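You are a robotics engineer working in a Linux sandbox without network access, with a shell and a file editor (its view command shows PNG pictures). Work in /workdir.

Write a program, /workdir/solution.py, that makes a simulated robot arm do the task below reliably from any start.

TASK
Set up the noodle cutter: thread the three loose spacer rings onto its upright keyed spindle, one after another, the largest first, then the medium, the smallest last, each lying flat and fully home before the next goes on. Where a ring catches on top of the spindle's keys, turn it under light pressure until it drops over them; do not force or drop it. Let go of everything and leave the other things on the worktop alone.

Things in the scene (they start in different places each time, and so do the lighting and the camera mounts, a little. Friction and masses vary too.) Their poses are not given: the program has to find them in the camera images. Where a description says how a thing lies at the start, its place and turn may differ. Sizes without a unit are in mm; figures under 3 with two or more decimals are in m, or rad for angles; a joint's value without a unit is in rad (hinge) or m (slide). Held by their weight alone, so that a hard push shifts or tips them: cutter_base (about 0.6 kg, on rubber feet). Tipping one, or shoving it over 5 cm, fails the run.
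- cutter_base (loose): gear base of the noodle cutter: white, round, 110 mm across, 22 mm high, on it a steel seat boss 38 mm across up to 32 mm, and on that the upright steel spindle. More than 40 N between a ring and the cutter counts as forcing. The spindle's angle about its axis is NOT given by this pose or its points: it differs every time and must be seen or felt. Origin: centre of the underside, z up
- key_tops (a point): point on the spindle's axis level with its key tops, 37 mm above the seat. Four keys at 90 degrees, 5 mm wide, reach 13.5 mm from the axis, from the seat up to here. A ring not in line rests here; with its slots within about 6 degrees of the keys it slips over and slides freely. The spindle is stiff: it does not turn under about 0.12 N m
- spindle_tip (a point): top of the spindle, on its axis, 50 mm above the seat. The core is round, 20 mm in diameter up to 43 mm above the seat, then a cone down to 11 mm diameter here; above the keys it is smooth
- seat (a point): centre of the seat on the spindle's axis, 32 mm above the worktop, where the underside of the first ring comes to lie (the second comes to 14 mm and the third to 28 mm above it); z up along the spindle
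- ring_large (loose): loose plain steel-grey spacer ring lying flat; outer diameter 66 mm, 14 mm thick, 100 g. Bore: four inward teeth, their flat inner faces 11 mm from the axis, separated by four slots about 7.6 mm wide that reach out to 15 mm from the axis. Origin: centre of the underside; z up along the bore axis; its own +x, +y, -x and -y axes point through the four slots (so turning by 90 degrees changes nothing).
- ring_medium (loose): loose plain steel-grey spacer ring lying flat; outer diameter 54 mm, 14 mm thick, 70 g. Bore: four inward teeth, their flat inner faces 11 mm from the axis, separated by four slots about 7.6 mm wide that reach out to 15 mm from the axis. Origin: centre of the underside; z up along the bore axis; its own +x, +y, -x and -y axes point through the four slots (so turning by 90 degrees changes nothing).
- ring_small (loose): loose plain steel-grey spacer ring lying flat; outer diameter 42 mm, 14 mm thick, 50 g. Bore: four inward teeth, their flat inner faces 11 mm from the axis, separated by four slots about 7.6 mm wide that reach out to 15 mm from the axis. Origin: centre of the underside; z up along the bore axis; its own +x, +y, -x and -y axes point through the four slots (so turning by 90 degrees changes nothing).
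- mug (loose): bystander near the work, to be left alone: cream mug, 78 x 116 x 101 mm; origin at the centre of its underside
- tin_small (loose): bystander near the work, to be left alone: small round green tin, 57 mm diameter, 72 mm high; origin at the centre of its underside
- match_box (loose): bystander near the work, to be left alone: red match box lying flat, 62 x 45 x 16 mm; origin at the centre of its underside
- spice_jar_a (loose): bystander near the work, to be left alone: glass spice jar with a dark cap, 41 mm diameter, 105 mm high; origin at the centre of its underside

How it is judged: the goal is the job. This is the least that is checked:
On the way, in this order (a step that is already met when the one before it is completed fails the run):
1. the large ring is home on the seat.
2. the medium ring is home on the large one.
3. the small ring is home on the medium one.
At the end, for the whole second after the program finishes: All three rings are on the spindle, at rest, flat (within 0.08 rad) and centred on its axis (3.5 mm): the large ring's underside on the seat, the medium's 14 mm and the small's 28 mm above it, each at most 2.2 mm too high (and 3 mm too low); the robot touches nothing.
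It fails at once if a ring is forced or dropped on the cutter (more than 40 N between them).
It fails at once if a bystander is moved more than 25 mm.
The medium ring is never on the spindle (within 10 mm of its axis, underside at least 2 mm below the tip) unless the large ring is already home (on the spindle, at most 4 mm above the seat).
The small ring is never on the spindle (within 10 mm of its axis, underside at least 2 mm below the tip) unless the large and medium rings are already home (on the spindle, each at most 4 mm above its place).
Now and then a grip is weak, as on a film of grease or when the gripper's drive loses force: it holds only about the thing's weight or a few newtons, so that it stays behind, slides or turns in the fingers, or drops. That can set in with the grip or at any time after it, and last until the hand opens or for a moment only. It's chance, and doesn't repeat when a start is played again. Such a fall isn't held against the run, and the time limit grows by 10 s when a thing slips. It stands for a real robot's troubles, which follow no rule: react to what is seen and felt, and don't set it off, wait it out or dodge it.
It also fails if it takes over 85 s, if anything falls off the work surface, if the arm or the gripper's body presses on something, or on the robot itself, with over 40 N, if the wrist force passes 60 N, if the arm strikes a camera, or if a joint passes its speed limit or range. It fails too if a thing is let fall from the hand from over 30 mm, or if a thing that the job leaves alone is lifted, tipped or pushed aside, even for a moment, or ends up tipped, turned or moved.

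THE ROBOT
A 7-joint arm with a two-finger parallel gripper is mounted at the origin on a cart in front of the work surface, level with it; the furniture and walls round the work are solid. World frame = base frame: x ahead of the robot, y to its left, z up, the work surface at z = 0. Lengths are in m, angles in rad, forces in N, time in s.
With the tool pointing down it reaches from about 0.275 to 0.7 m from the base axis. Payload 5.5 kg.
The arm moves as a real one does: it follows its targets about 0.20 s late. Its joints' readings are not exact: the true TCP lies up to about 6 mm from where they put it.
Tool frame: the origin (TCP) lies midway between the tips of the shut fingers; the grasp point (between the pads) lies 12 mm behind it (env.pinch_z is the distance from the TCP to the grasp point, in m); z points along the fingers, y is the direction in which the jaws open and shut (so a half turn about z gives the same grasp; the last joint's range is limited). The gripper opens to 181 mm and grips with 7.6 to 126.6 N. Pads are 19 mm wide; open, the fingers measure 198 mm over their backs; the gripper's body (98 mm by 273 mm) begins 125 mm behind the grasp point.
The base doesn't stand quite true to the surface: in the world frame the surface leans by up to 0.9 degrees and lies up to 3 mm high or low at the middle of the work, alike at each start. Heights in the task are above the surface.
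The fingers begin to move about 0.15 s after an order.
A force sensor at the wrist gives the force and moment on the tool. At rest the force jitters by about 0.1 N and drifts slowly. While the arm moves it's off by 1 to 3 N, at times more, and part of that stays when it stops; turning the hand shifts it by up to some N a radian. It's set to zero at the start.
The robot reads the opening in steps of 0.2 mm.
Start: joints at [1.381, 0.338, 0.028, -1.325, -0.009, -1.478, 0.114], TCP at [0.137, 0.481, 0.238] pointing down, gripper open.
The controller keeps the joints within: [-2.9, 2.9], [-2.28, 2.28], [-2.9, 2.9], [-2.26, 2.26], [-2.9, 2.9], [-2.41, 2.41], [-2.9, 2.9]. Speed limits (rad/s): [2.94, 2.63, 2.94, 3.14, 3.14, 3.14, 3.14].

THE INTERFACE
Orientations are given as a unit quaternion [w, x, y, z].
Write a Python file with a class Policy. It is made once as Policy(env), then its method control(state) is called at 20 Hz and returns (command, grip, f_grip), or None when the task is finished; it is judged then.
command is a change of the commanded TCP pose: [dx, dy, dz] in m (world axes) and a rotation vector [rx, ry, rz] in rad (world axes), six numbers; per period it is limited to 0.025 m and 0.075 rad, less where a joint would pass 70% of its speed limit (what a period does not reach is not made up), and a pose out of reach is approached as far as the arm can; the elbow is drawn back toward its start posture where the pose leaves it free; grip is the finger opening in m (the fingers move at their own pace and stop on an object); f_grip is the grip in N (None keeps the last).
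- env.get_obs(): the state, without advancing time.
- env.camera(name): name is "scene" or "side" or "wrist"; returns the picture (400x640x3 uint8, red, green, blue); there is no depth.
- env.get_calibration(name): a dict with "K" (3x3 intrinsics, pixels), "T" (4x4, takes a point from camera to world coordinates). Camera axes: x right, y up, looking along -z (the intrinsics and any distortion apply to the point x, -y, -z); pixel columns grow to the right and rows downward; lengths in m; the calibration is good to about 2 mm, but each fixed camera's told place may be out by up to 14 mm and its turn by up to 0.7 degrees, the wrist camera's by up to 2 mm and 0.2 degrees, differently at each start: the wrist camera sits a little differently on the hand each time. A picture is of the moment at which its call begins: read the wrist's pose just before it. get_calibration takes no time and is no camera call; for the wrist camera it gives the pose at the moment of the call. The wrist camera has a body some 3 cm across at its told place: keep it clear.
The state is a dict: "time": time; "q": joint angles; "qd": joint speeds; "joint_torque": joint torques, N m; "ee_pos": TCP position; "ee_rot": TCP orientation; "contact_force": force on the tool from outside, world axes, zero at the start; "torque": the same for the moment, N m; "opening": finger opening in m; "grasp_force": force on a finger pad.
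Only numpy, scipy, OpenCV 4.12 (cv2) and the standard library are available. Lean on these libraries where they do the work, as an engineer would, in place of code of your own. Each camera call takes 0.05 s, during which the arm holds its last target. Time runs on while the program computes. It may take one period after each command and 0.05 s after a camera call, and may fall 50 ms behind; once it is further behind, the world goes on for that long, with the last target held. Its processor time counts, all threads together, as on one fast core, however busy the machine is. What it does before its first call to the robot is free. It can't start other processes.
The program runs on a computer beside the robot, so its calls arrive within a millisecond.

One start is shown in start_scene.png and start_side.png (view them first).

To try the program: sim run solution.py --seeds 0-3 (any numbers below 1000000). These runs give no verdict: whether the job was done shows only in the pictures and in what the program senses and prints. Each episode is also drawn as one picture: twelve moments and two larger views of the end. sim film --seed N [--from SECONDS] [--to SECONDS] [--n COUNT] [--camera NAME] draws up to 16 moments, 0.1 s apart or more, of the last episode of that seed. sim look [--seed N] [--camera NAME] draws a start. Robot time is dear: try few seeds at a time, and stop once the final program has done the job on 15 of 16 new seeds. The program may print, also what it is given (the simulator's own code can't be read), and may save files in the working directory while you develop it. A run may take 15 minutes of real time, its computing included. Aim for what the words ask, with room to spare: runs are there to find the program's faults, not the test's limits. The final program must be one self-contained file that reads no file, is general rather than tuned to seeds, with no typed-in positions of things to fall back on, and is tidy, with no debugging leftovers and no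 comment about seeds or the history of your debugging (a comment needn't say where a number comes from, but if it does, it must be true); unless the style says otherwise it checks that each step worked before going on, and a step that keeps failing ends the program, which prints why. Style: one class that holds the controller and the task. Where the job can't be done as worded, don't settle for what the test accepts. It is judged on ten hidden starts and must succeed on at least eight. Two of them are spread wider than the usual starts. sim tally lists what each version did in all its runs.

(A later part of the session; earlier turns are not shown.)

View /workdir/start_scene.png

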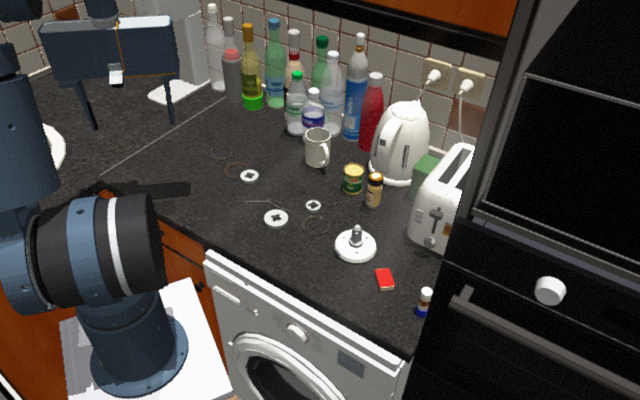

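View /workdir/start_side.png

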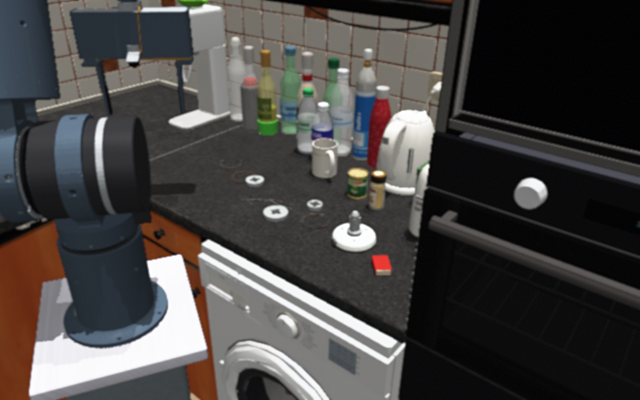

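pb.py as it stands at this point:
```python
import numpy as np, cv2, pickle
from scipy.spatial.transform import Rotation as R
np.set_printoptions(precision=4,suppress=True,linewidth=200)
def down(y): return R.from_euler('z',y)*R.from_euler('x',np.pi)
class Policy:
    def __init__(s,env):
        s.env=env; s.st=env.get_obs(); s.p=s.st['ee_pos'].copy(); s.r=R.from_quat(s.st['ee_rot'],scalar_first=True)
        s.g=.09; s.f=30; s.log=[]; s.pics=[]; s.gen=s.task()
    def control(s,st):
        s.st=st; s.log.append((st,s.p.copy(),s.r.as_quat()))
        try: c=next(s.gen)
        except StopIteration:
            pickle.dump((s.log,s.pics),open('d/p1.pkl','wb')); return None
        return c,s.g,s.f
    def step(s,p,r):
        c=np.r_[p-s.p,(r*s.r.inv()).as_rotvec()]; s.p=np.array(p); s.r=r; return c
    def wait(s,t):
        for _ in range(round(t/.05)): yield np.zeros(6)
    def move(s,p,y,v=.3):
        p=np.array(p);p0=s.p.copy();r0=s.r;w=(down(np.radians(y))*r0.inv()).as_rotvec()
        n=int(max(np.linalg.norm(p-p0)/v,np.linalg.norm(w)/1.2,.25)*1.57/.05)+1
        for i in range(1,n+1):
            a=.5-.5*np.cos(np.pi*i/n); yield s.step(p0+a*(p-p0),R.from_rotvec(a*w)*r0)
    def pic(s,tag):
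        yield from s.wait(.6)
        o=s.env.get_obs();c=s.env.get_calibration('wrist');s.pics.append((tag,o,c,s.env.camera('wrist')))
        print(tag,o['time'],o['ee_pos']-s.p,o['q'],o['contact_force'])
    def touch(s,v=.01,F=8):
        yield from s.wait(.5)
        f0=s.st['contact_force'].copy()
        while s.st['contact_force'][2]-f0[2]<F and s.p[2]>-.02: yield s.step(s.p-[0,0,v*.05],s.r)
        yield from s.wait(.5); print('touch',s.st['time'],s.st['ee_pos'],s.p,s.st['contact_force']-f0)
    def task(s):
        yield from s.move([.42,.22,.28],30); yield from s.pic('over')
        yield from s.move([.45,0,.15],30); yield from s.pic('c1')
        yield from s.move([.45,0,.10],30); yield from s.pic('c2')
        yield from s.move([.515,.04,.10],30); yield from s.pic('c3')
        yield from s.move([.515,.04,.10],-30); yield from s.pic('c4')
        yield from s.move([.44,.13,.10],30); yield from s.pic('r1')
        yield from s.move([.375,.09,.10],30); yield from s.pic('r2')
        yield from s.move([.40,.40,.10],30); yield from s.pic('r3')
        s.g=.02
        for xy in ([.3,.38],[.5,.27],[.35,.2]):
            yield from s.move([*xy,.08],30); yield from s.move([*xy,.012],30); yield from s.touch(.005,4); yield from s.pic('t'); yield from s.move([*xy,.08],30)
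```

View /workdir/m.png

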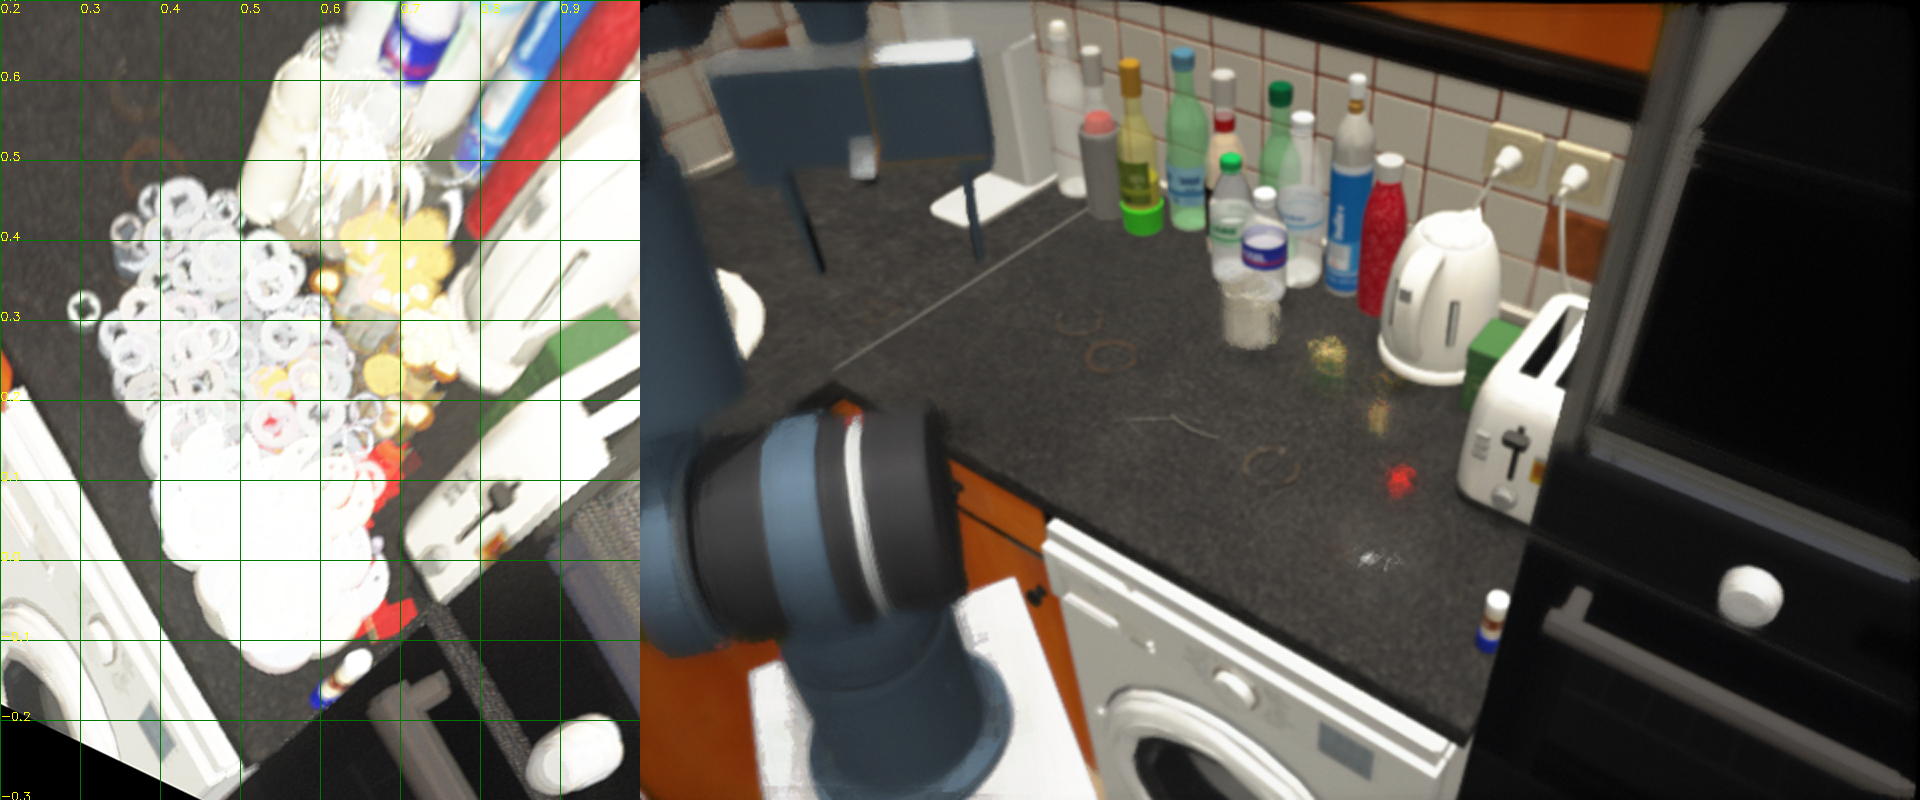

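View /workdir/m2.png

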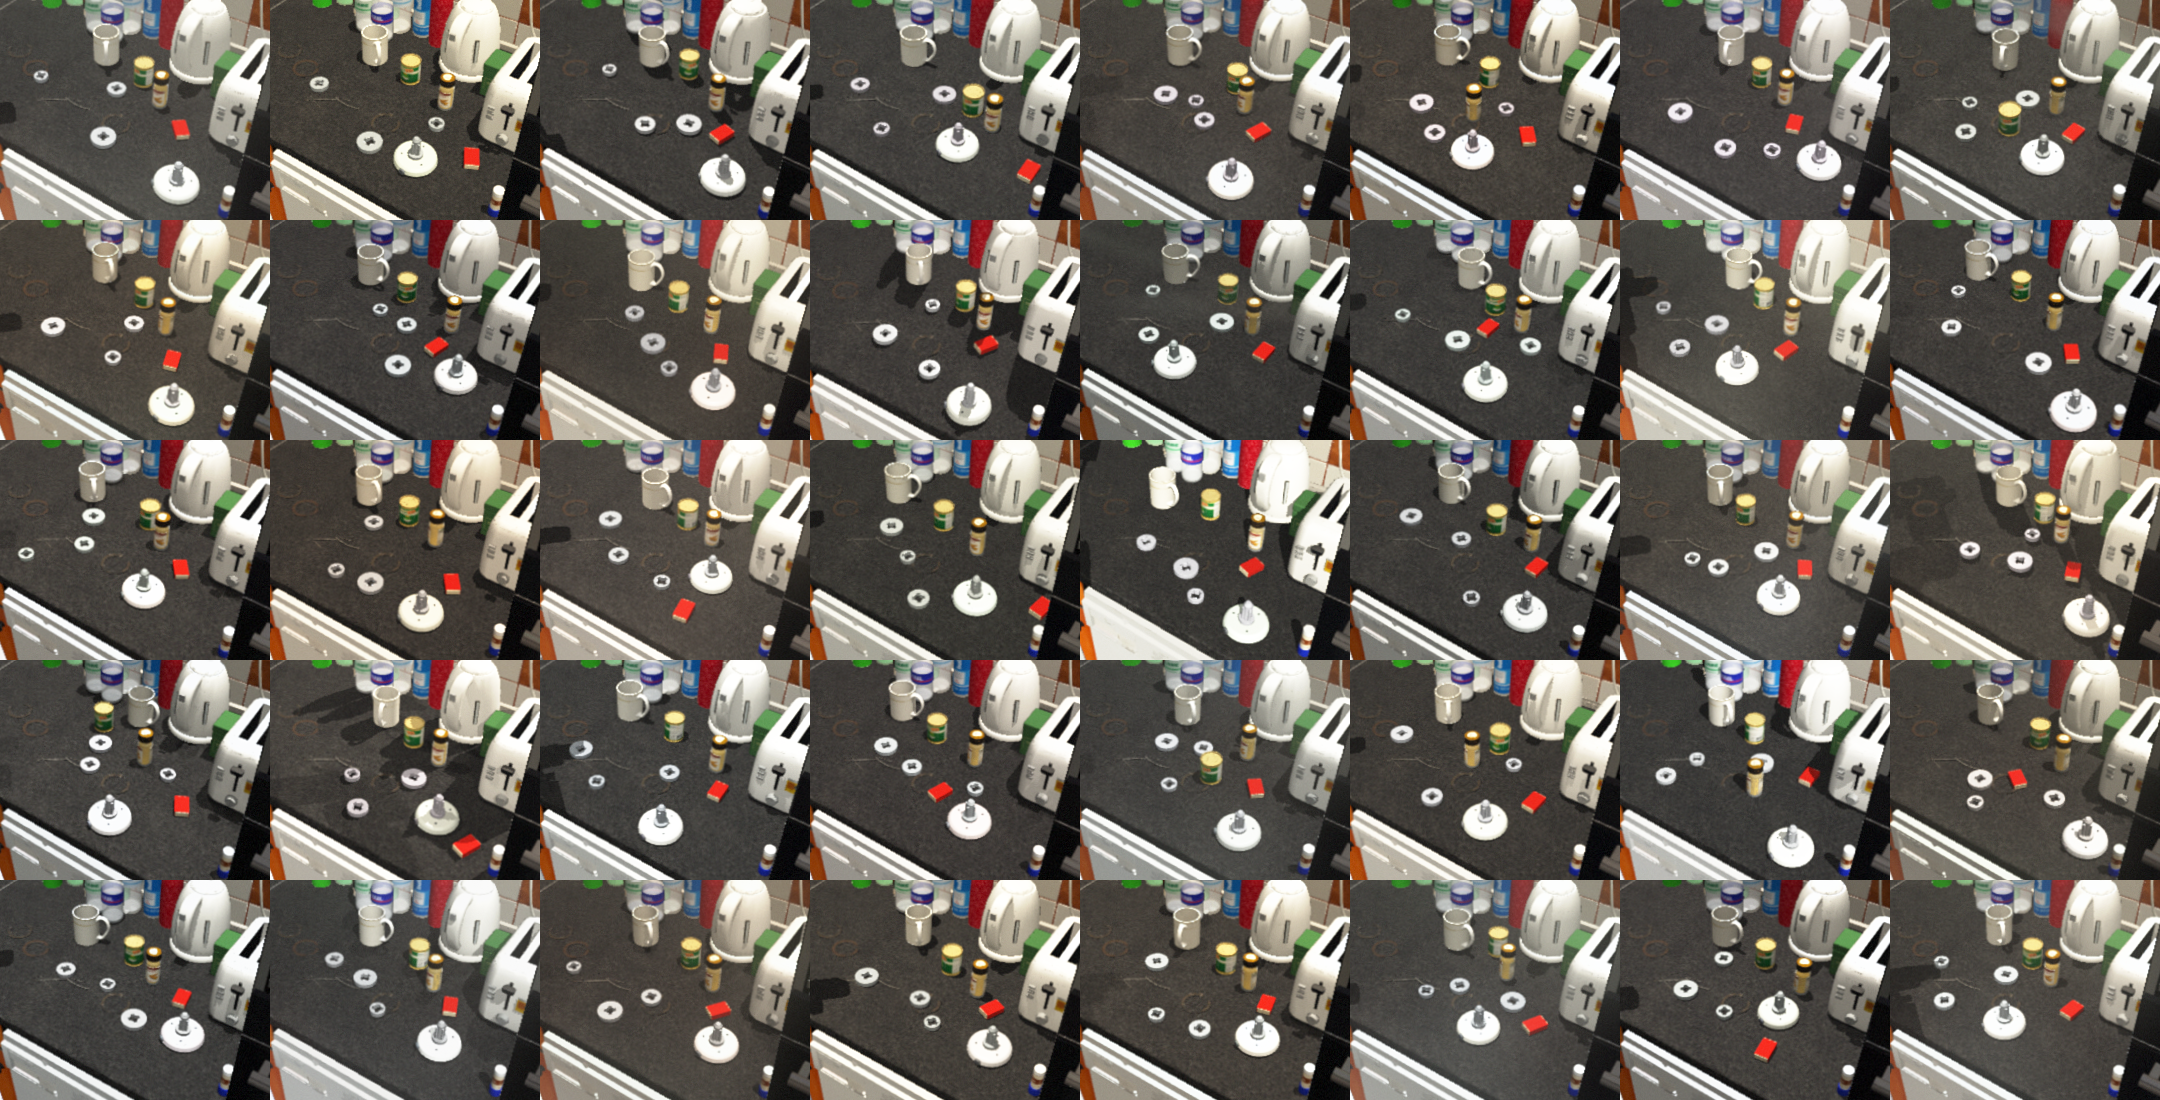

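```bash
cd /workdir; python3 - <<'E'
s=open('pb.py').read()
s=s[:s.index('    def task')]+'''    def task(s):
        s.g=.18
        yield from s.move([.40,.26,.34],30); yield from s.pic('a')
        yield from s.move([.50,.10,.28],30); yield from s.pic('b')
        for p,y,t in (([.5,.1,.28],30,20),([.42,.3,.28],30,22),([.40,.25,.30],30,60)):
            yield from s.move(p,y)
            r0=s.r; ax=np.array([np.sin(np.radians(y)),-np.cos(np.radians(y)),0])
            for i in range(1,t+1,2): yield s.step(s.p,R.from_rotvec(ax*np.radians(i))*r0)
            yield from s.pic('t')
'''
s=s.replace('(([.5,.1,.28],30,20),([.42,.3,.28],30,22),([.40,.25,.30],30,60))','(([.5,.1,.28],30,20),([.42,.3,.28],30,22),([.42,.25,.32],30,45))')
open('pc.py','w').write(s)
E
sim run pc.py --seeds 2; cp d/p1.pkl d/p1_s2.pkl; python3 -c "
import pickle,cv2,numpy as np
L,P=pickle.load(open('d/p1.pkl','rb'))
I=[p[3][...,::-1] for p in P]+[cv2.imread('looks/2.png')]
cv2.imwrite('m.png',np.vstack([np.hstack(I[0:3]),np.hstack(I[3:6])]))"
```

View /workdir/m.png

```text
seed 2: ran (11.75 s)
  peaks (forces smoothed over 0.04 s; joint_speed as a share of its limit): {'wrist_N': 3.14, 'joint_speed': 0.51}
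  printed:
    a 2.5 [ 0.0005  0.0016 -0.0008] [ 0.7607  0.3347 -0.1136 -1.0565  0.0384 -1.753   0.1359] [-0.4225 -0.4521 -0.449 ]
    b 4.2 [-0.0005  0.0021 -0.0008] [ 0.3552  0.3921 -0.084  -1.143   0.0351 -1.609  -0.2484] [-0.6424 -0.4991  0.423 ]
    t 5.75 [ 0.0004  0.0003 -0.0004] [ 0.3519  0.0811 -0.1494 -1.5867  0.1234 -1.1627 -0.3505] [-0.259  -0.8938  0.0319]
    t 8.1 [0.0004 0.0007 0.0013] [ 0.8336  0.0044 -0.0195 -1.7167 -0.117  -1.0692  0.3291] [-0.1518 -0.632   0.5153]
    t 10.4 [0.0024 0.0002 0.003 ] [ 0.8651 -0.4405 -0.0167 -2.2618 -0.4134 -0.6071  0.577 ] [-0.6951 -0.6353 -0.3998]
seed 2 drawn, picture: /workdir/pics/film_3_2.png
1 run
```

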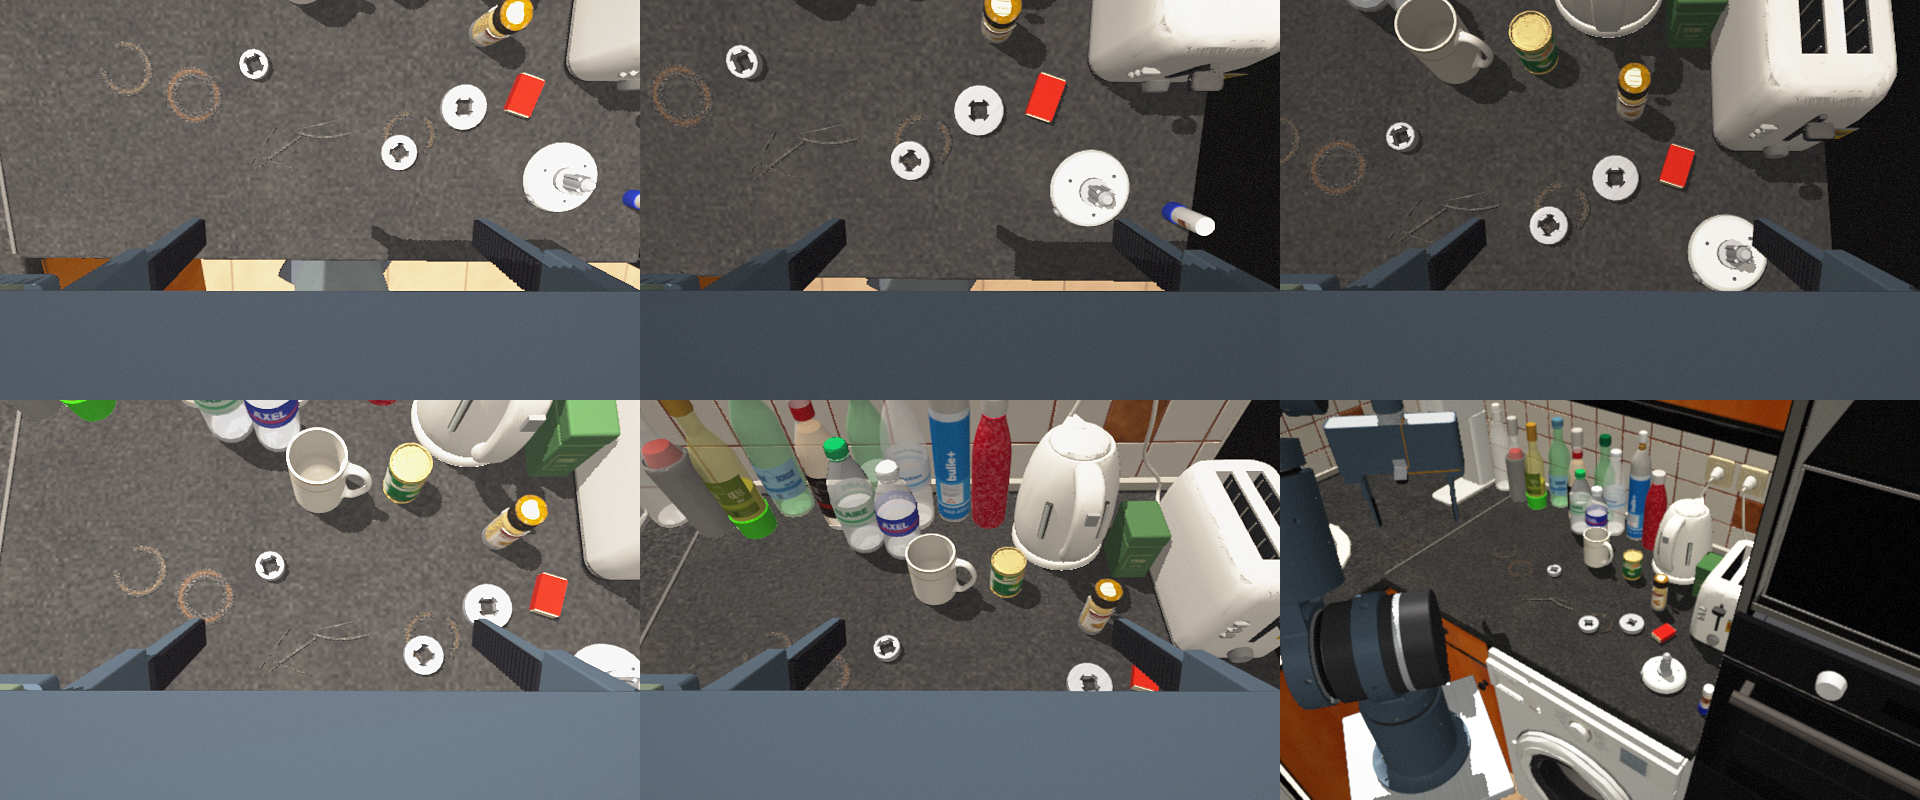

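```bash
cd /workdir; cat > geo.py <<'E'
import pickle,numpy as np
np.set_printoptions(precision=3,suppress=True)
L,P=pickle.load(open('d/p1_s2.pkl','rb'));o,D=pickle.load(open('d/p0.pkl','rb'))
def ray(c,u,v):
    d=np.linalg.solve(c['K'],[u,v,1])*[1,-1,-1];d=c['T'][:3,:3]@d;return c['T'][:3,3],d/np.linalg.norm(d)
def pl(c,u,v,z=-.005):
    o,d=ray(c,u,v);return o+d*(z-o[2])/d[2]
def tri(*a):
    A=np.zeros((3,3));b=np.zeros(3)
    for c,u,v in a:
        o,d=ray(c,u,v);M=np.eye(3)-np.outer(d,d);A+=M;b+=M@o
    return np.linalg.solve(A,b)
C=[p[2] for p in P];S=D['scene'][0]
def sh(n,p): print(n,p,'d=%.3f s=%.3f'%(p[0]*.866+p[1]*.5,-p[0]*.5+p[1]*.866))
sh('tower',pl(C[1],1207-640,95));sh('tower',pl(C[1],1185-640,250));
sh('toaster foot',pl(C[1],1095-640,72));sh('toaster foot',pl(C[1],1150-640,84));sh('toaster foot',pl(C[2],1716-1280,140));sh('toaster foot',pl(C[2],1712-1280,70))
sh('toaster slot',tri((C[2],1802-1280,53),(C[4],1258-640,562-400)))
sh('lever',tri((C[2],1820-1280,132),(C[1],1208-640,82)))
sh('kettle foot',pl(C[3],465,64));sh('kettle foot',pl(C[3],412,20));sh('kettle foot',pl(C[4],1060-640,570-400))
sh('kettle handle top',tri((C[4],1089-640,470-400),(S,393,125)))
sh('axel cap',tri((C[4],886-640,467-400),(S,312,94)));sh('green cap',tri((C[4],836-640,445-400),(S,295,78)))
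sh('axel foot',pl(C[3],277,52));sh('foot2',pl(C[3],232,42))
sh('green box',tri((C[4],1122-640,532-400),(C[3],571,33)))
sh('front',pl(C[1],100,279));sh('front',pl(C[1],400,279));sh('wall',pl(C[4],1010-640,490-400))
sh('glue',pl(C[1],1170-640,211))
# cabinet: lower front edge seen at these scene pixels, for several heights
for z in (.45,.5,.55,.6): sh('cab z',pl(S,500,55,z))
E
python3 geo.py
```

```text
tower [ 0.75  -0.12  -0.005] d=0.590 s=-0.479
tower [ 0.558 -0.228 -0.005] d=0.369 s=-0.477
toaster foot [ 0.698  0.028 -0.005] d=0.619 s=-0.325
toaster foot [ 0.723 -0.045 -0.005] d=0.604 s=-0.400
toaster foot [ 0.701  0.038 -0.005] d=0.626 s=-0.318
toaster foot [ 0.794  0.094 -0.005] d=0.734 s=-0.316
toaster slot [0.753 0.027 0.175] d=0.666 s=-0.353
lever [ 0.705 -0.035  0.148] d=0.593 s=-0.383
kettle foot [ 0.764  0.26  -0.005] d=0.792 s=-0.157
kettle foot [ 0.789  0.366 -0.005] d=0.866 s=-0.078
kettle foot [ 0.762  0.256 -0.005] d=0.788 s=-0.159
kettle handle top [0.771 0.266 0.214] d=0.801 s=-0.155
axel cap [0.656 0.526 0.199] d=0.831 s=0.128
green cap [0.631 0.588 0.227] d=0.840 s=0.194
axel foot [ 0.636  0.522 -0.005] d=0.812 s=0.134
foot2 [ 0.615  0.591 -0.005] d=0.828 s=0.205
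green box [0.746 0.188 0.152] d=0.740 s=-0.210
front [ 0.183  0.321 -0.005] d=0.318 s=0.186
front [ 0.411 -0.069 -0.005] d=0.321 s=-0.265
wall [ 0.908  0.43  -0.005] d=1.001 s=-0.081
glue [ 0.594 -0.174 -0.005] d=0.428 s=-0.448
cab z [0.924 0.112 0.45 ] d=0.856 s=-0.365
cab z [0.837 0.033 0.5  ] d=0.741 s=-0.390
cab z [ 0.749 -0.047  0.55 ] d=0.626 s=-0.415
cab z [ 0.662 -0.126  0.6  ] d=0.510 s=-0.440
```

```bash
cd /workdir; python3 - <<'E'
import pickle,cv2,numpy as np
o,D=pickle.load(open('d/p0.pkl','rb'))
Z=[cv2.resize(((D[n][1][:130,200:560,::-1]/255.)**.5*255).astype('u1'),None,fx=4,fy=4,interpolation=cv2.INTER_CUBIC) for n in('scene','side')]
cv2.imwrite('m.png',np.vstack(Z))
from scipy.spatial.transform import Rotation as R
from scipy.optimize import least_squares
L=pickle.load(open('d/p1_s2.pkl','rb'))[0]+pickle.load(open('d/p1_s1.pkl','rb'))[0]
q=np.array([l[0]['q'] for l in L])[::5];p=np.array([l[0]['ee_pos'] for l in L])[::5]
import itertools
for sg in itertools.product((1,-1),repeat=3):
  def fk(x):
    r=R.identity(len(q));P=np.zeros((len(q),3))
    for j,ax in enumerate('zyzyzyz'):
        if j%2: P=P+r.apply([0,0,x[j//2]])
        r=r*R.from_euler(ax,q[:,j]*(sg[j//2] if j%2 else 1))
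    return P+r.apply([0,0,x[3]])
  s=least_squares(lambda x:(fk(x)-p).ravel(),[.3,.4,.4,.4]);print(sg,s.x,np.std(s.fun))
E
```

View /workdir/m.png

```text
(1, 1, 1) [ 0.03044685 -0.36160274 -0.08541686 -0.71198502] 0.0912665176452227
(1, 1, -1) [-0.33770933  0.5631242  -0.26218226  0.05254739] 0.1050210574019766
(1, -1, 1) [0.0413314  0.26408075 0.42173626 0.01399925] 0.039256231185703
(1, -1, -1) [0.34679661 0.40291012 0.35797685 0.45176773] 0.03089435115491967
(-1, 1, 1) [-0.09851369 -0.81133201 -0.09939045 -0.91350471] 0.12602923261841995
(-1, 1, -1) [ 0.52203577 -0.68340686 -0.3134929   0.16615794] 0.12705519434849993
(-1, -1, 1) [ 0.33502631 -0.2517546   0.40437182 -0.16124133] 0.11091841179177891
(-1, -1, -1) [ 0.6810916  -1.29015029  0.48007899 -0.67651985] 0.10699007460480178
```

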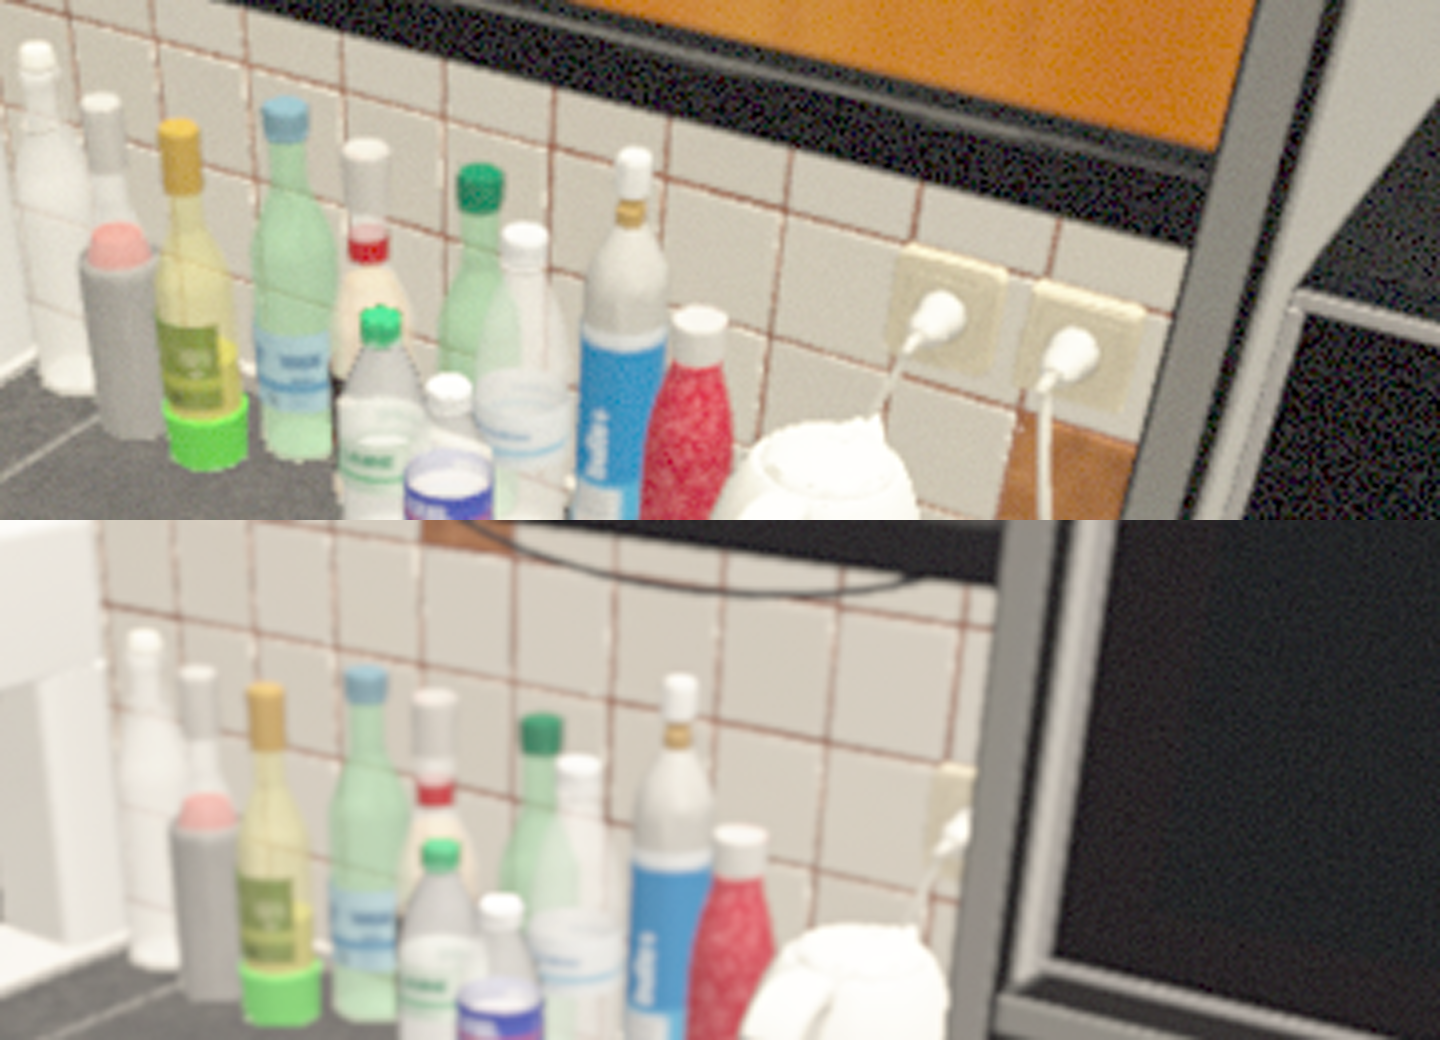

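```bash
cd /workdir; cat >> geo.py <<'E'
S2=D['side'][0]
e=np.array([-.5,.866,0]);n=np.array([.866,.5,0])
def dz(c,u,v):
    o,d=ray(c,u,v);return np.array([o@n,o[2]]),np.array([d@n,d[2]])
for a,b in(((257,0),(330,0)),((497,61),(449,16.5)),((503,38),(449,-10))):
    o1,d1=dz(S,*a);o2,d2=dz(S2,*b);t=np.linalg.solve(np.c_[d1,-d2],o2-o1);print('cab',o1+t[0]*d1)
from scipy.spatial.transform import Rotation as R
from scipy.optimize import least_squares
L=pickle.load(open('d/p1_s2.pkl','rb'))[0]+pickle.load(open('d/p1_s1.pkl','rb'))[0]
q=np.array([l[0]['q'] for l in L])[::5];p=np.array([l[0]['ee_pos'] for l in L])[::5]
def fk(x):
    r=R.identity(len(q));P=np.zeros((len(q),3))
    for j,ax in enumerate('zyzyzyz'):
        P=P+r.apply(x[3*j:3*j+3]);r=r*R.from_euler(ax,q[:,j]*((1,-1,-1)[j//2] if j%2 else 1))
    return P+r.apply([0,0,x[21]])
s=least_squares(lambda x:np.r_[(fk(x)-p).ravel(),x*1e-4],np.zeros(22));print(s.x[:21].reshape(7,3),s.x[21],np.std(s.fun))
E
python3 geo.py | tail -12
```

View /workdir/pics/film_2_1.png

```text
cab z [ 0.749 -0.047  0.55 ] d=0.626 s=-0.415
cab z [ 0.662 -0.126  0.6  ] d=0.510 s=-0.440
cab [0.73  0.487]
cab [0.74  0.487]
cab [0.71  0.546]
[[-0.     0.     0.161]
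 [ 0.     0.05   0.161]
 [-0.     0.05   0.215]
 [ 0.    -0.044  0.215]
 [-0.    -0.044  0.176]
 [ 0.    -0.032  0.176]
 [ 0.    -0.032  0.228]] 0.2280249971210212 2.3465000238395753e-06
```

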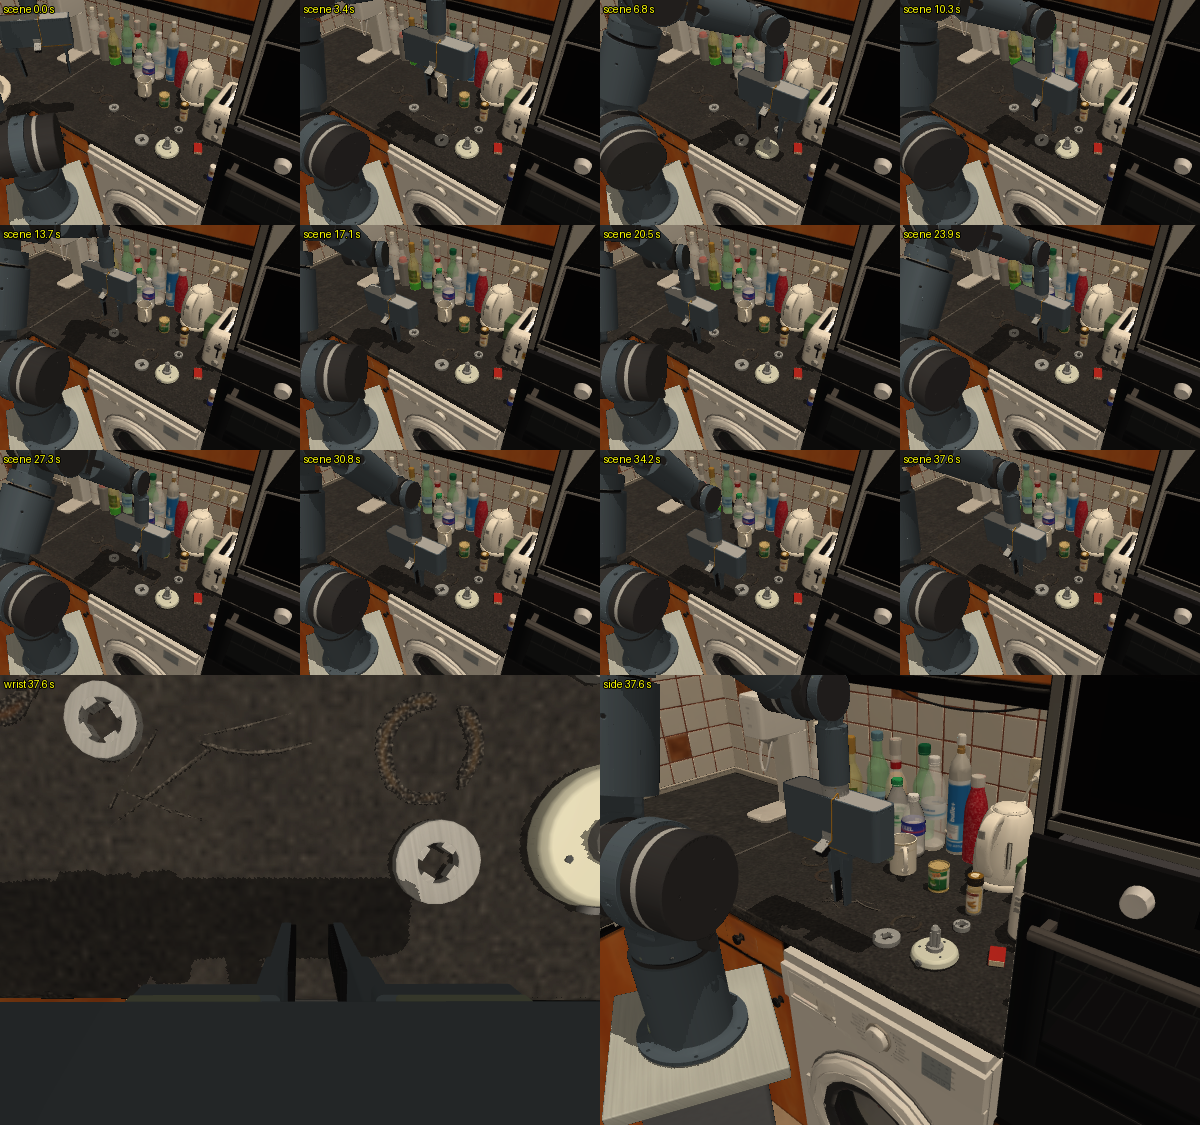

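```bash
cd /workdir; python3 - <<'E'
s=open('pb.py').read()
s=s[:s.index('    def task')]+'''    def task(s):
        s.g=.09
        yield from s.move([.42,.26,.30],30)
        n=np.array([.866,.5,0]);ax=np.array([.5,-.866,0])
        def pose(r,z,t):
            t=np.radians(t);return n*(r+.456*np.sin(t))+[0,0,z-.456*np.cos(t)],R.from_rotvec(ax*t)*down(np.radians(30))
        a=np.array([s.p@n,.756,0]);off=s.p-pose(*a)[0]
        for b,pic in (([.16,.70,72],1),([.2,.80,64],1),([s.p@n,.756,0],0)):
            for i in range(1,41):
                p,r=pose(*(a+(np.array(b)-a)*(.5-.5*np.cos(np.pi*i/40))));yield s.step(p+off,r)
            a=np.array(b)
            if pic: yield from s.pic('cab')
        yield from s.move([.437,.13,.12],30);yield from s.pic('a')
        yield from s.move([.437,.13,.0],30);yield from s.pic('b')
        s.g=.05;s.f=12
        for i in range(20):
            yield from s.wait(.05);print(s.st['opening'],s.st['grasp_force'],s.st['contact_force'])
        yield from s.pic('c')
        yield from s.move([.437,.13,.12],30);yield from s.pic('d')
        yield from s.move([.45,.0,.11],30);yield from s.pic('e')
        yield from s.move([.515,.04,.10],30);yield from s.pic('f')
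        yield from s.move([.437,.13,.10],30)
        yield from s.move([.437,.13,.004],30);yield from s.touch(.003,3)
        for i in range(30): yield s.step(s.p-[0,0,.0001],s.r);print(s.st['ee_pos'][2],s.p[2],s.st['contact_force']) if s.st['contact_force'][2]<30 else None
        yield from s.pic('g')
'''
s=s.replace("for i in range(30): yield s.step(s.p-[0,0,.0001],s.r);print(s.st['ee_pos'][2],s.p[2],s.st['contact_force']) if s.st['contact_force'][2]<30 else None","""for i in range(30):
            if s.st['contact_force'][2]>28: break
            yield s.step(s.p-[0,0,.0001],s.r);print(s.st['ee_pos'][2],s.p[2],s.st['contact_force'])""")
open('pc.py','w').write(s)
E
sim run pc.py --seeds 1; cp d/p1.pkl d/p2_s1.pkl; python3 -c "
import pickle,cv2,numpy as np
L,P=pickle.load(open('d/p1.pkl','rb'))
I=[p[3][...,::-1] for p in P]
cv2.imwrite('m.png',np.vstack([np.hstack(I[0:3]),np.hstack(I[3:6]),np.hstack(I[6:9])]))"
```

View /workdir/m.png

```text
seed 1: ran (25.05 s)
  peaks (forces smoothed over 0.04 s; joint_speed as a share of its limit): {'wrist_N': 26.74, 'joint_speed': 0.35}
  printed:
    cab 4.55 [ 0.0002  0.0006 -0.    ] [ 0.5895 -0.5038  0.1374 -2.2068 -0.6846 -0.2479  0.7913] [-1.7144 -0.5484 -2.1562]
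    cab 7.2 [ 0.0005 -0.     -0.0004] [ 0.6777 -0.3734  0.0945 -1.7975 -0.3399 -0.6458  0.415 ] [-2.1728 -0.5918 -1.986 ]
    a 11.05 [0.0003 0.0008 0.0009] [ 0.4613  0.3388 -0.0714 -1.6814  0.0267 -1.1205 -0.1419] [-1.3796 -0.0649  0.2571]
    b 12.35 [0.001  0.0003 0.0014] [ 0.4601  0.5041 -0.0751 -1.8339  0.0516 -0.8022 -0.1639] [-1.0401 -0.3253  0.1313]
    0.08995 0.0 [-1.2867 -0.392   0.4709]
    0.08995 0.0 [-1.591  -0.1606  0.6133]
    0.08995 0.0 [-1.1438 -0.2295  0.6252]
    0.085225 0.0 [-1.4189 -0.1336  0.4781]
    0.076475 0.06888761156005785 [-1.2319  0.0116  0.661 ]
    0.0665 9.28363715365942 [-0.8861 -2.0549  0.9414]
    0.066325 11.999365901647252 [-1.0543 -0.5948  2.0471]
    0.066325 11.998740589187946 [-0.8103 -0.1187  1.9066]
    0.066325 11.998333240044303 [-0.3505 -0.5799  2.5745]
    0.066325 12.005050541993114 [-0.2361 -0.7164  4.5196]
    0.066325 12.007164785609348 [-0.1348 -0.2298  5.565 ]
    0.066325 12.009349219806609 [ 0.1922 -0.6372  6.2072]
    0.066325 12.011686195473885 [ 0.2176 -0.2905  7.1167]
    0.066325 12.012921685818583 [ 0.5361 -0.1272  7.6737]
    0.066325 12.013967557431897 [0.4897 0.0478 8.2503]
    0.066325 12.015625701969839 [0.6057 0.0105 8.788 ]
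    0.066325 12.017107067804318 [0.923  0.4044 9.3325]
    0.066325 12.018682344569243 [0.9056 0.6385 9.9625]
    0.066325 12.02043601530022 [ 1.2075  0.6459 10.3458]
    0.066325 12.021383906831034 [ 1.1477  0.6022 10.9859]
    c 14.0 [-0.0011 -0.0004  0.0001] [ 0.4692  0.5085 -0.0858 -1.8338  0.058  -0.802  -0.1697] [ 2.2883  1.6923 16.2541]
    d 15.3 [-0.0008  0.0005 -0.0005] [ 0.4755  0.3455 -0.0896 -1.6786  0.0338 -1.1197 -0.1482] [-1.668   0.3031 -1.5013]
    e 16.65 [ 0.0003 -0.0002  0.0011] [ 0.2186  0.3543 -0.1319 -1.6986  0.051  -1.0903 -0.4516] [-1.3512 -0.1799 -0.8864]
    f 17.75 [-0.0005  0.0007 -0.0001] [ 0.2153  0.4819 -0.0503 -1.5265  0.0265 -1.1338 -0.3647] [-1.3322 -0.101  -0.9073]
    touch 21.6 [0.4373 0.1303 0.0001] [ 0.437   0.13   -0.0008] [-1.1251  1.3941 20.7174]
    6.818648735947702e-05 -0.0008999999999999956 [-2.0886  1.5146 20.5428]
    6.351438541466088e-05 -0.0009999999999999957 [-1.9168  1.4228 21.285 ]
    4.424963342079119e-05 -0.0010999999999999957 [-1.9234  1.6109 22.5223]
    1.6387936285335372e-05 -0.0011999999999999958 [-2.0822  1.8485 24.6305]
    -2.3528788262056413e-05 -0.0012999999999999958 [-2.1344  1.839  24.8257]
    -8.74359566377797e-05 -0.0013999999999999959 [-2.3903  1.9246 26.3825]
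    -0.00016170425531774127 -0.001499999999999996 [-2.3577  1.9053 25.8656]
    -0.00025798016640951084 -0.001599999999999996 [-1.9111  1.82   23.7508]
    -0.00035941209378857926 -0.001699999999999996 [-2.2065  1.6241 25.2148]
    -0.00045980175356486255 -0.001799999999999996 [-2.2947  1.9139 25.236 ]
    -0.0005569744398187162 -0.001899999999999996 [-2.6237  1.9036 26.2425]
    -0.0006579516990009426 -0.001999999999999996 [-1.9226  1.8055 24.2417]
    -0.000749228530538033 -0.002099999999999996 [-2.2534  1.8694 25.3396]
    -0.0008494450756047853 -0.002199999999999996 [-2.3608  1.7495 25.2446]
    -0.0009460055644457555 -0.0022999999999999956 [-2.7267  1.6313 26.5028]
    -0.0010363244227293237 -0.0023999999999999955 [-2.2031  2.0597 24.1112]
    -0.001133825061049169 -0.0024999999999999953 [-2.5968  1.7045 25.3877]
    -0.0012278410443873362 -0.002599999999999995 [-2.8959  1.6374 25.351 ]
    -0.0013188213285034514 -0.002699999999999995 [-2.9625  1.7216 26.0086]
    -0.0014206729337892 -0.0027999999999999948 [-2.3125  2.1021 24.4847]
    -0.00151513930705305 -0.0028999999999999946 [-3.1492  1.6241 25.6612]
    -0.0016132538207802912 -0.0029999999999999944 [-3.1479  1.4568 25.6018]
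    -0.0017039976599437859 -0.0030999999999999943 [-3.0392  1.7407 25.5181]
    -0.0018094380070156138 -0.003199999999999994 [-2.8042  1.9291 24.6863]
    -0.0018916101329693059 -0.003299999999999994 [-3.0665  1.6149 25.5698]
    -0.0019856785600803496 -0.0033999999999999937 [-3.0379  1.7462 26.0975]
    -0.002080920717367426 -0.0034999999999999936 [-2.8188  1.9058 24.2501]
    -0.0021829679259407035 -0.0035999999999999934 [-3.1199  1.7527 25.3503]
    -0.0022749591689054677 -0.0036999999999999932 [-3.3512  1.9153 24.4668]
    -0.0023584648413791254 -0.003799999999999993 [-3.7763  1.8507 26.4688]
    g 23.7 [0.0004 0.0003 0.001 ] [ 0.4729  0.5161 -0.0909 -1.8327  0.0628 -0.7934 -0.1742] [-2.2245  2.4502 26.5863]
seed 1 drawn, picture: /workdir/pics/film_4_1.png
1 run
```

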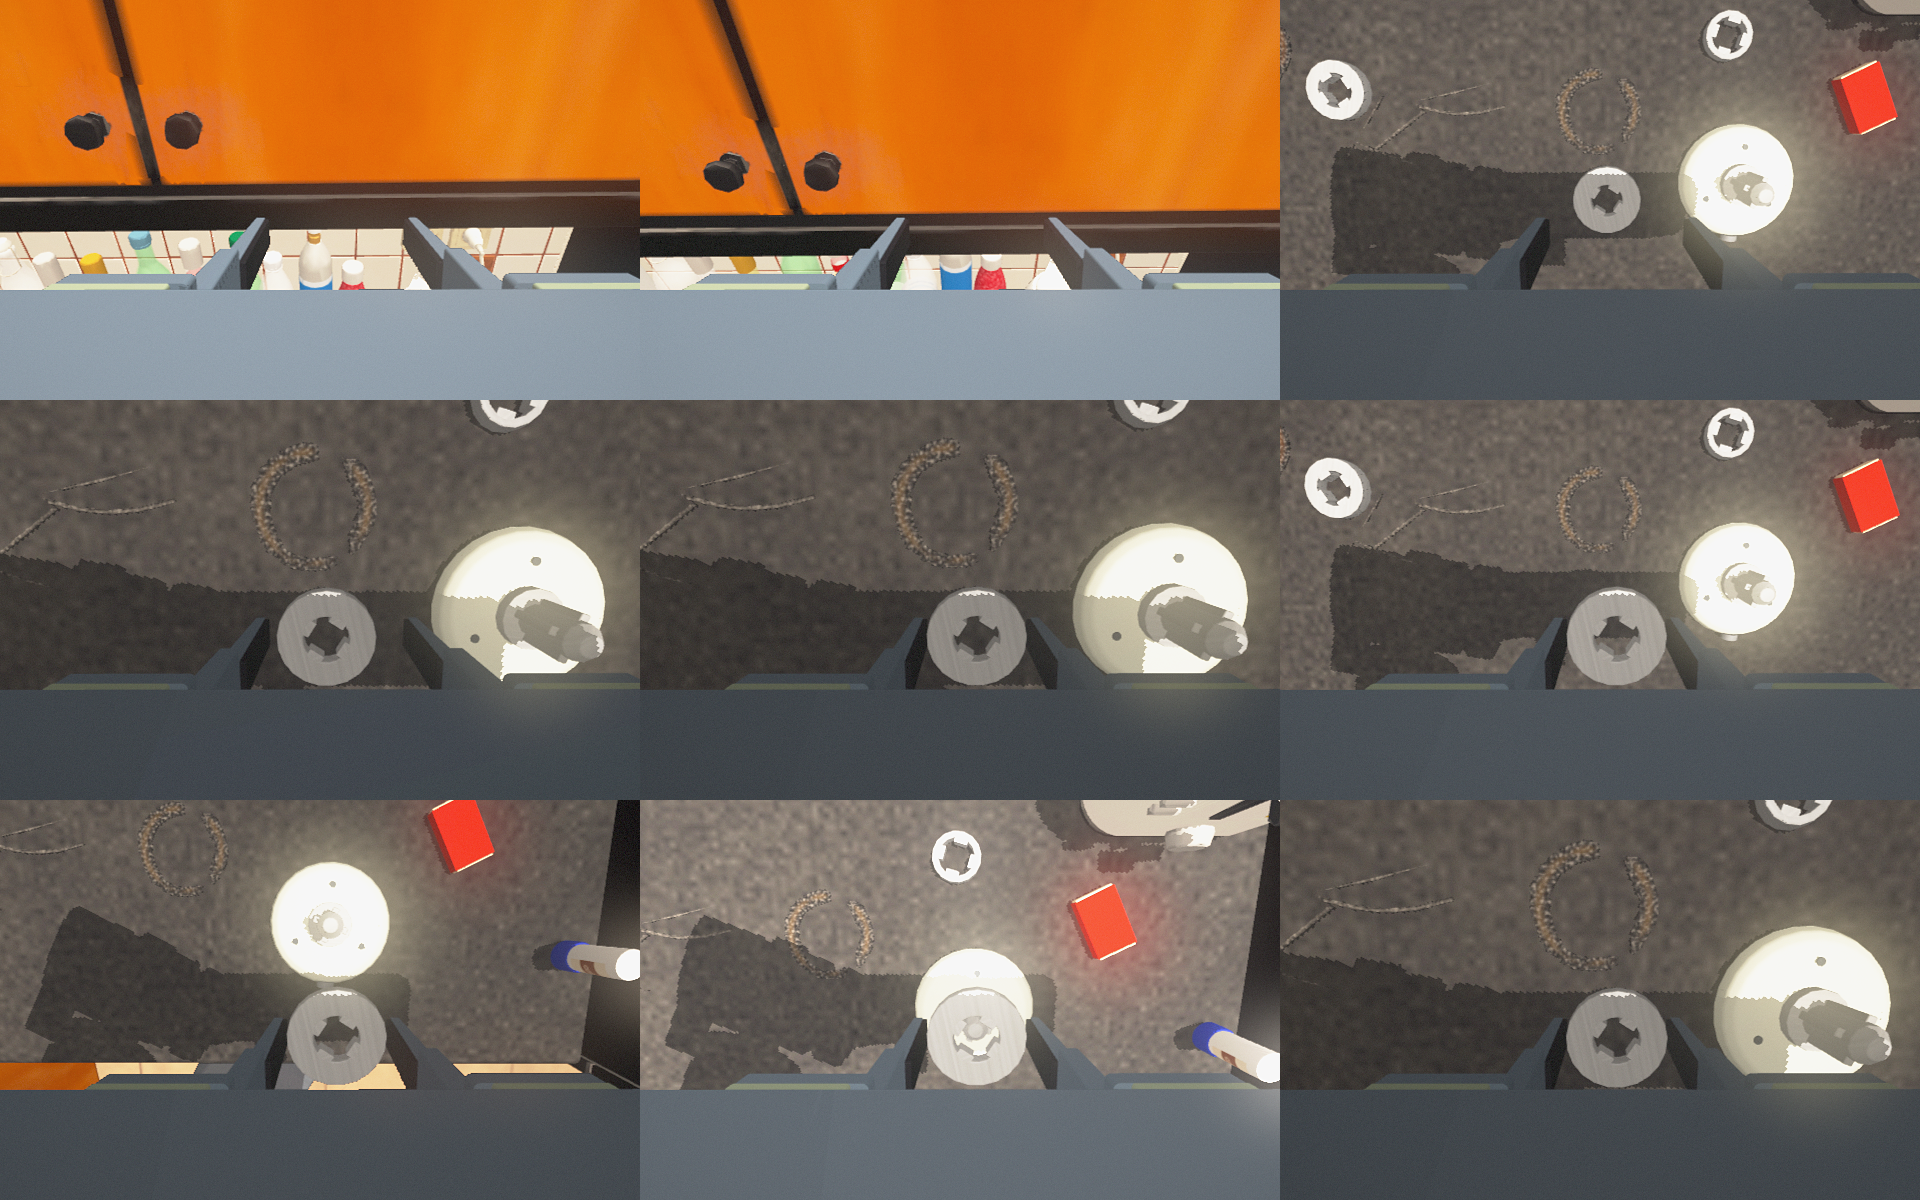

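```bash
cd /workdir; cat >> geo.py <<'E'
L,P=pickle.load(open('d/p2_s1.pkl','rb'));C=[p[2] for p in P]
sh('knobL',tri((C[0],83,132),(C[1],722-640,175)));sh('knobR',tri((C[0],183,130),(C[1],821-640,173)))
sh('door bottom',tri((C[0],157,184),(C[1],797-640,214)))
sh('trim',tri((C[0],573,226),(C[1],1188-640,253)))
for p in P:
    o=p[1];M=np.eye(4);M[:3,:3]=R.from_quat(o['ee_rot'],scalar_first=True).as_matrix();M[:3,3]=o['ee_pos'];X=np.linalg.inv(M)@p[2]['T'];print(X[:3,3]*1e3,np.degrees(R.from_matrix(X[:3,:3]).as_rotvec()))
E
python3 geo.py | tail -13
```

```text
knobL [0.477 0.533 0.597] d=0.679 s=0.223
knobR [0.518 0.462 0.599] d=0.680 s=0.141
door bottom [0.513 0.508 0.539] d=0.698 s=0.183
trim [0.675 0.168 0.514] d=0.668 s=-0.192
[  74.533   -9.224 -243.311] [121.141 120.946  12.502]
[  74.534   -9.224 -243.308] [121.14  120.946  12.502]
[  74.535   -9.223 -243.307] [121.142 120.944  12.501]
[  74.529   -9.228 -243.301] [121.141 120.944  12.503]
[  74.535   -9.222 -243.31 ] [121.141 120.946  12.501]
[  74.532   -9.219 -243.314] [121.14  120.946  12.5  ]
[  74.539   -9.222 -243.306] [121.141 120.946  12.502]
[  74.536   -9.216 -243.313] [121.14  120.947  12.501]
[  74.532   -9.218 -243.307] [121.14  120.946  12.502]
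```

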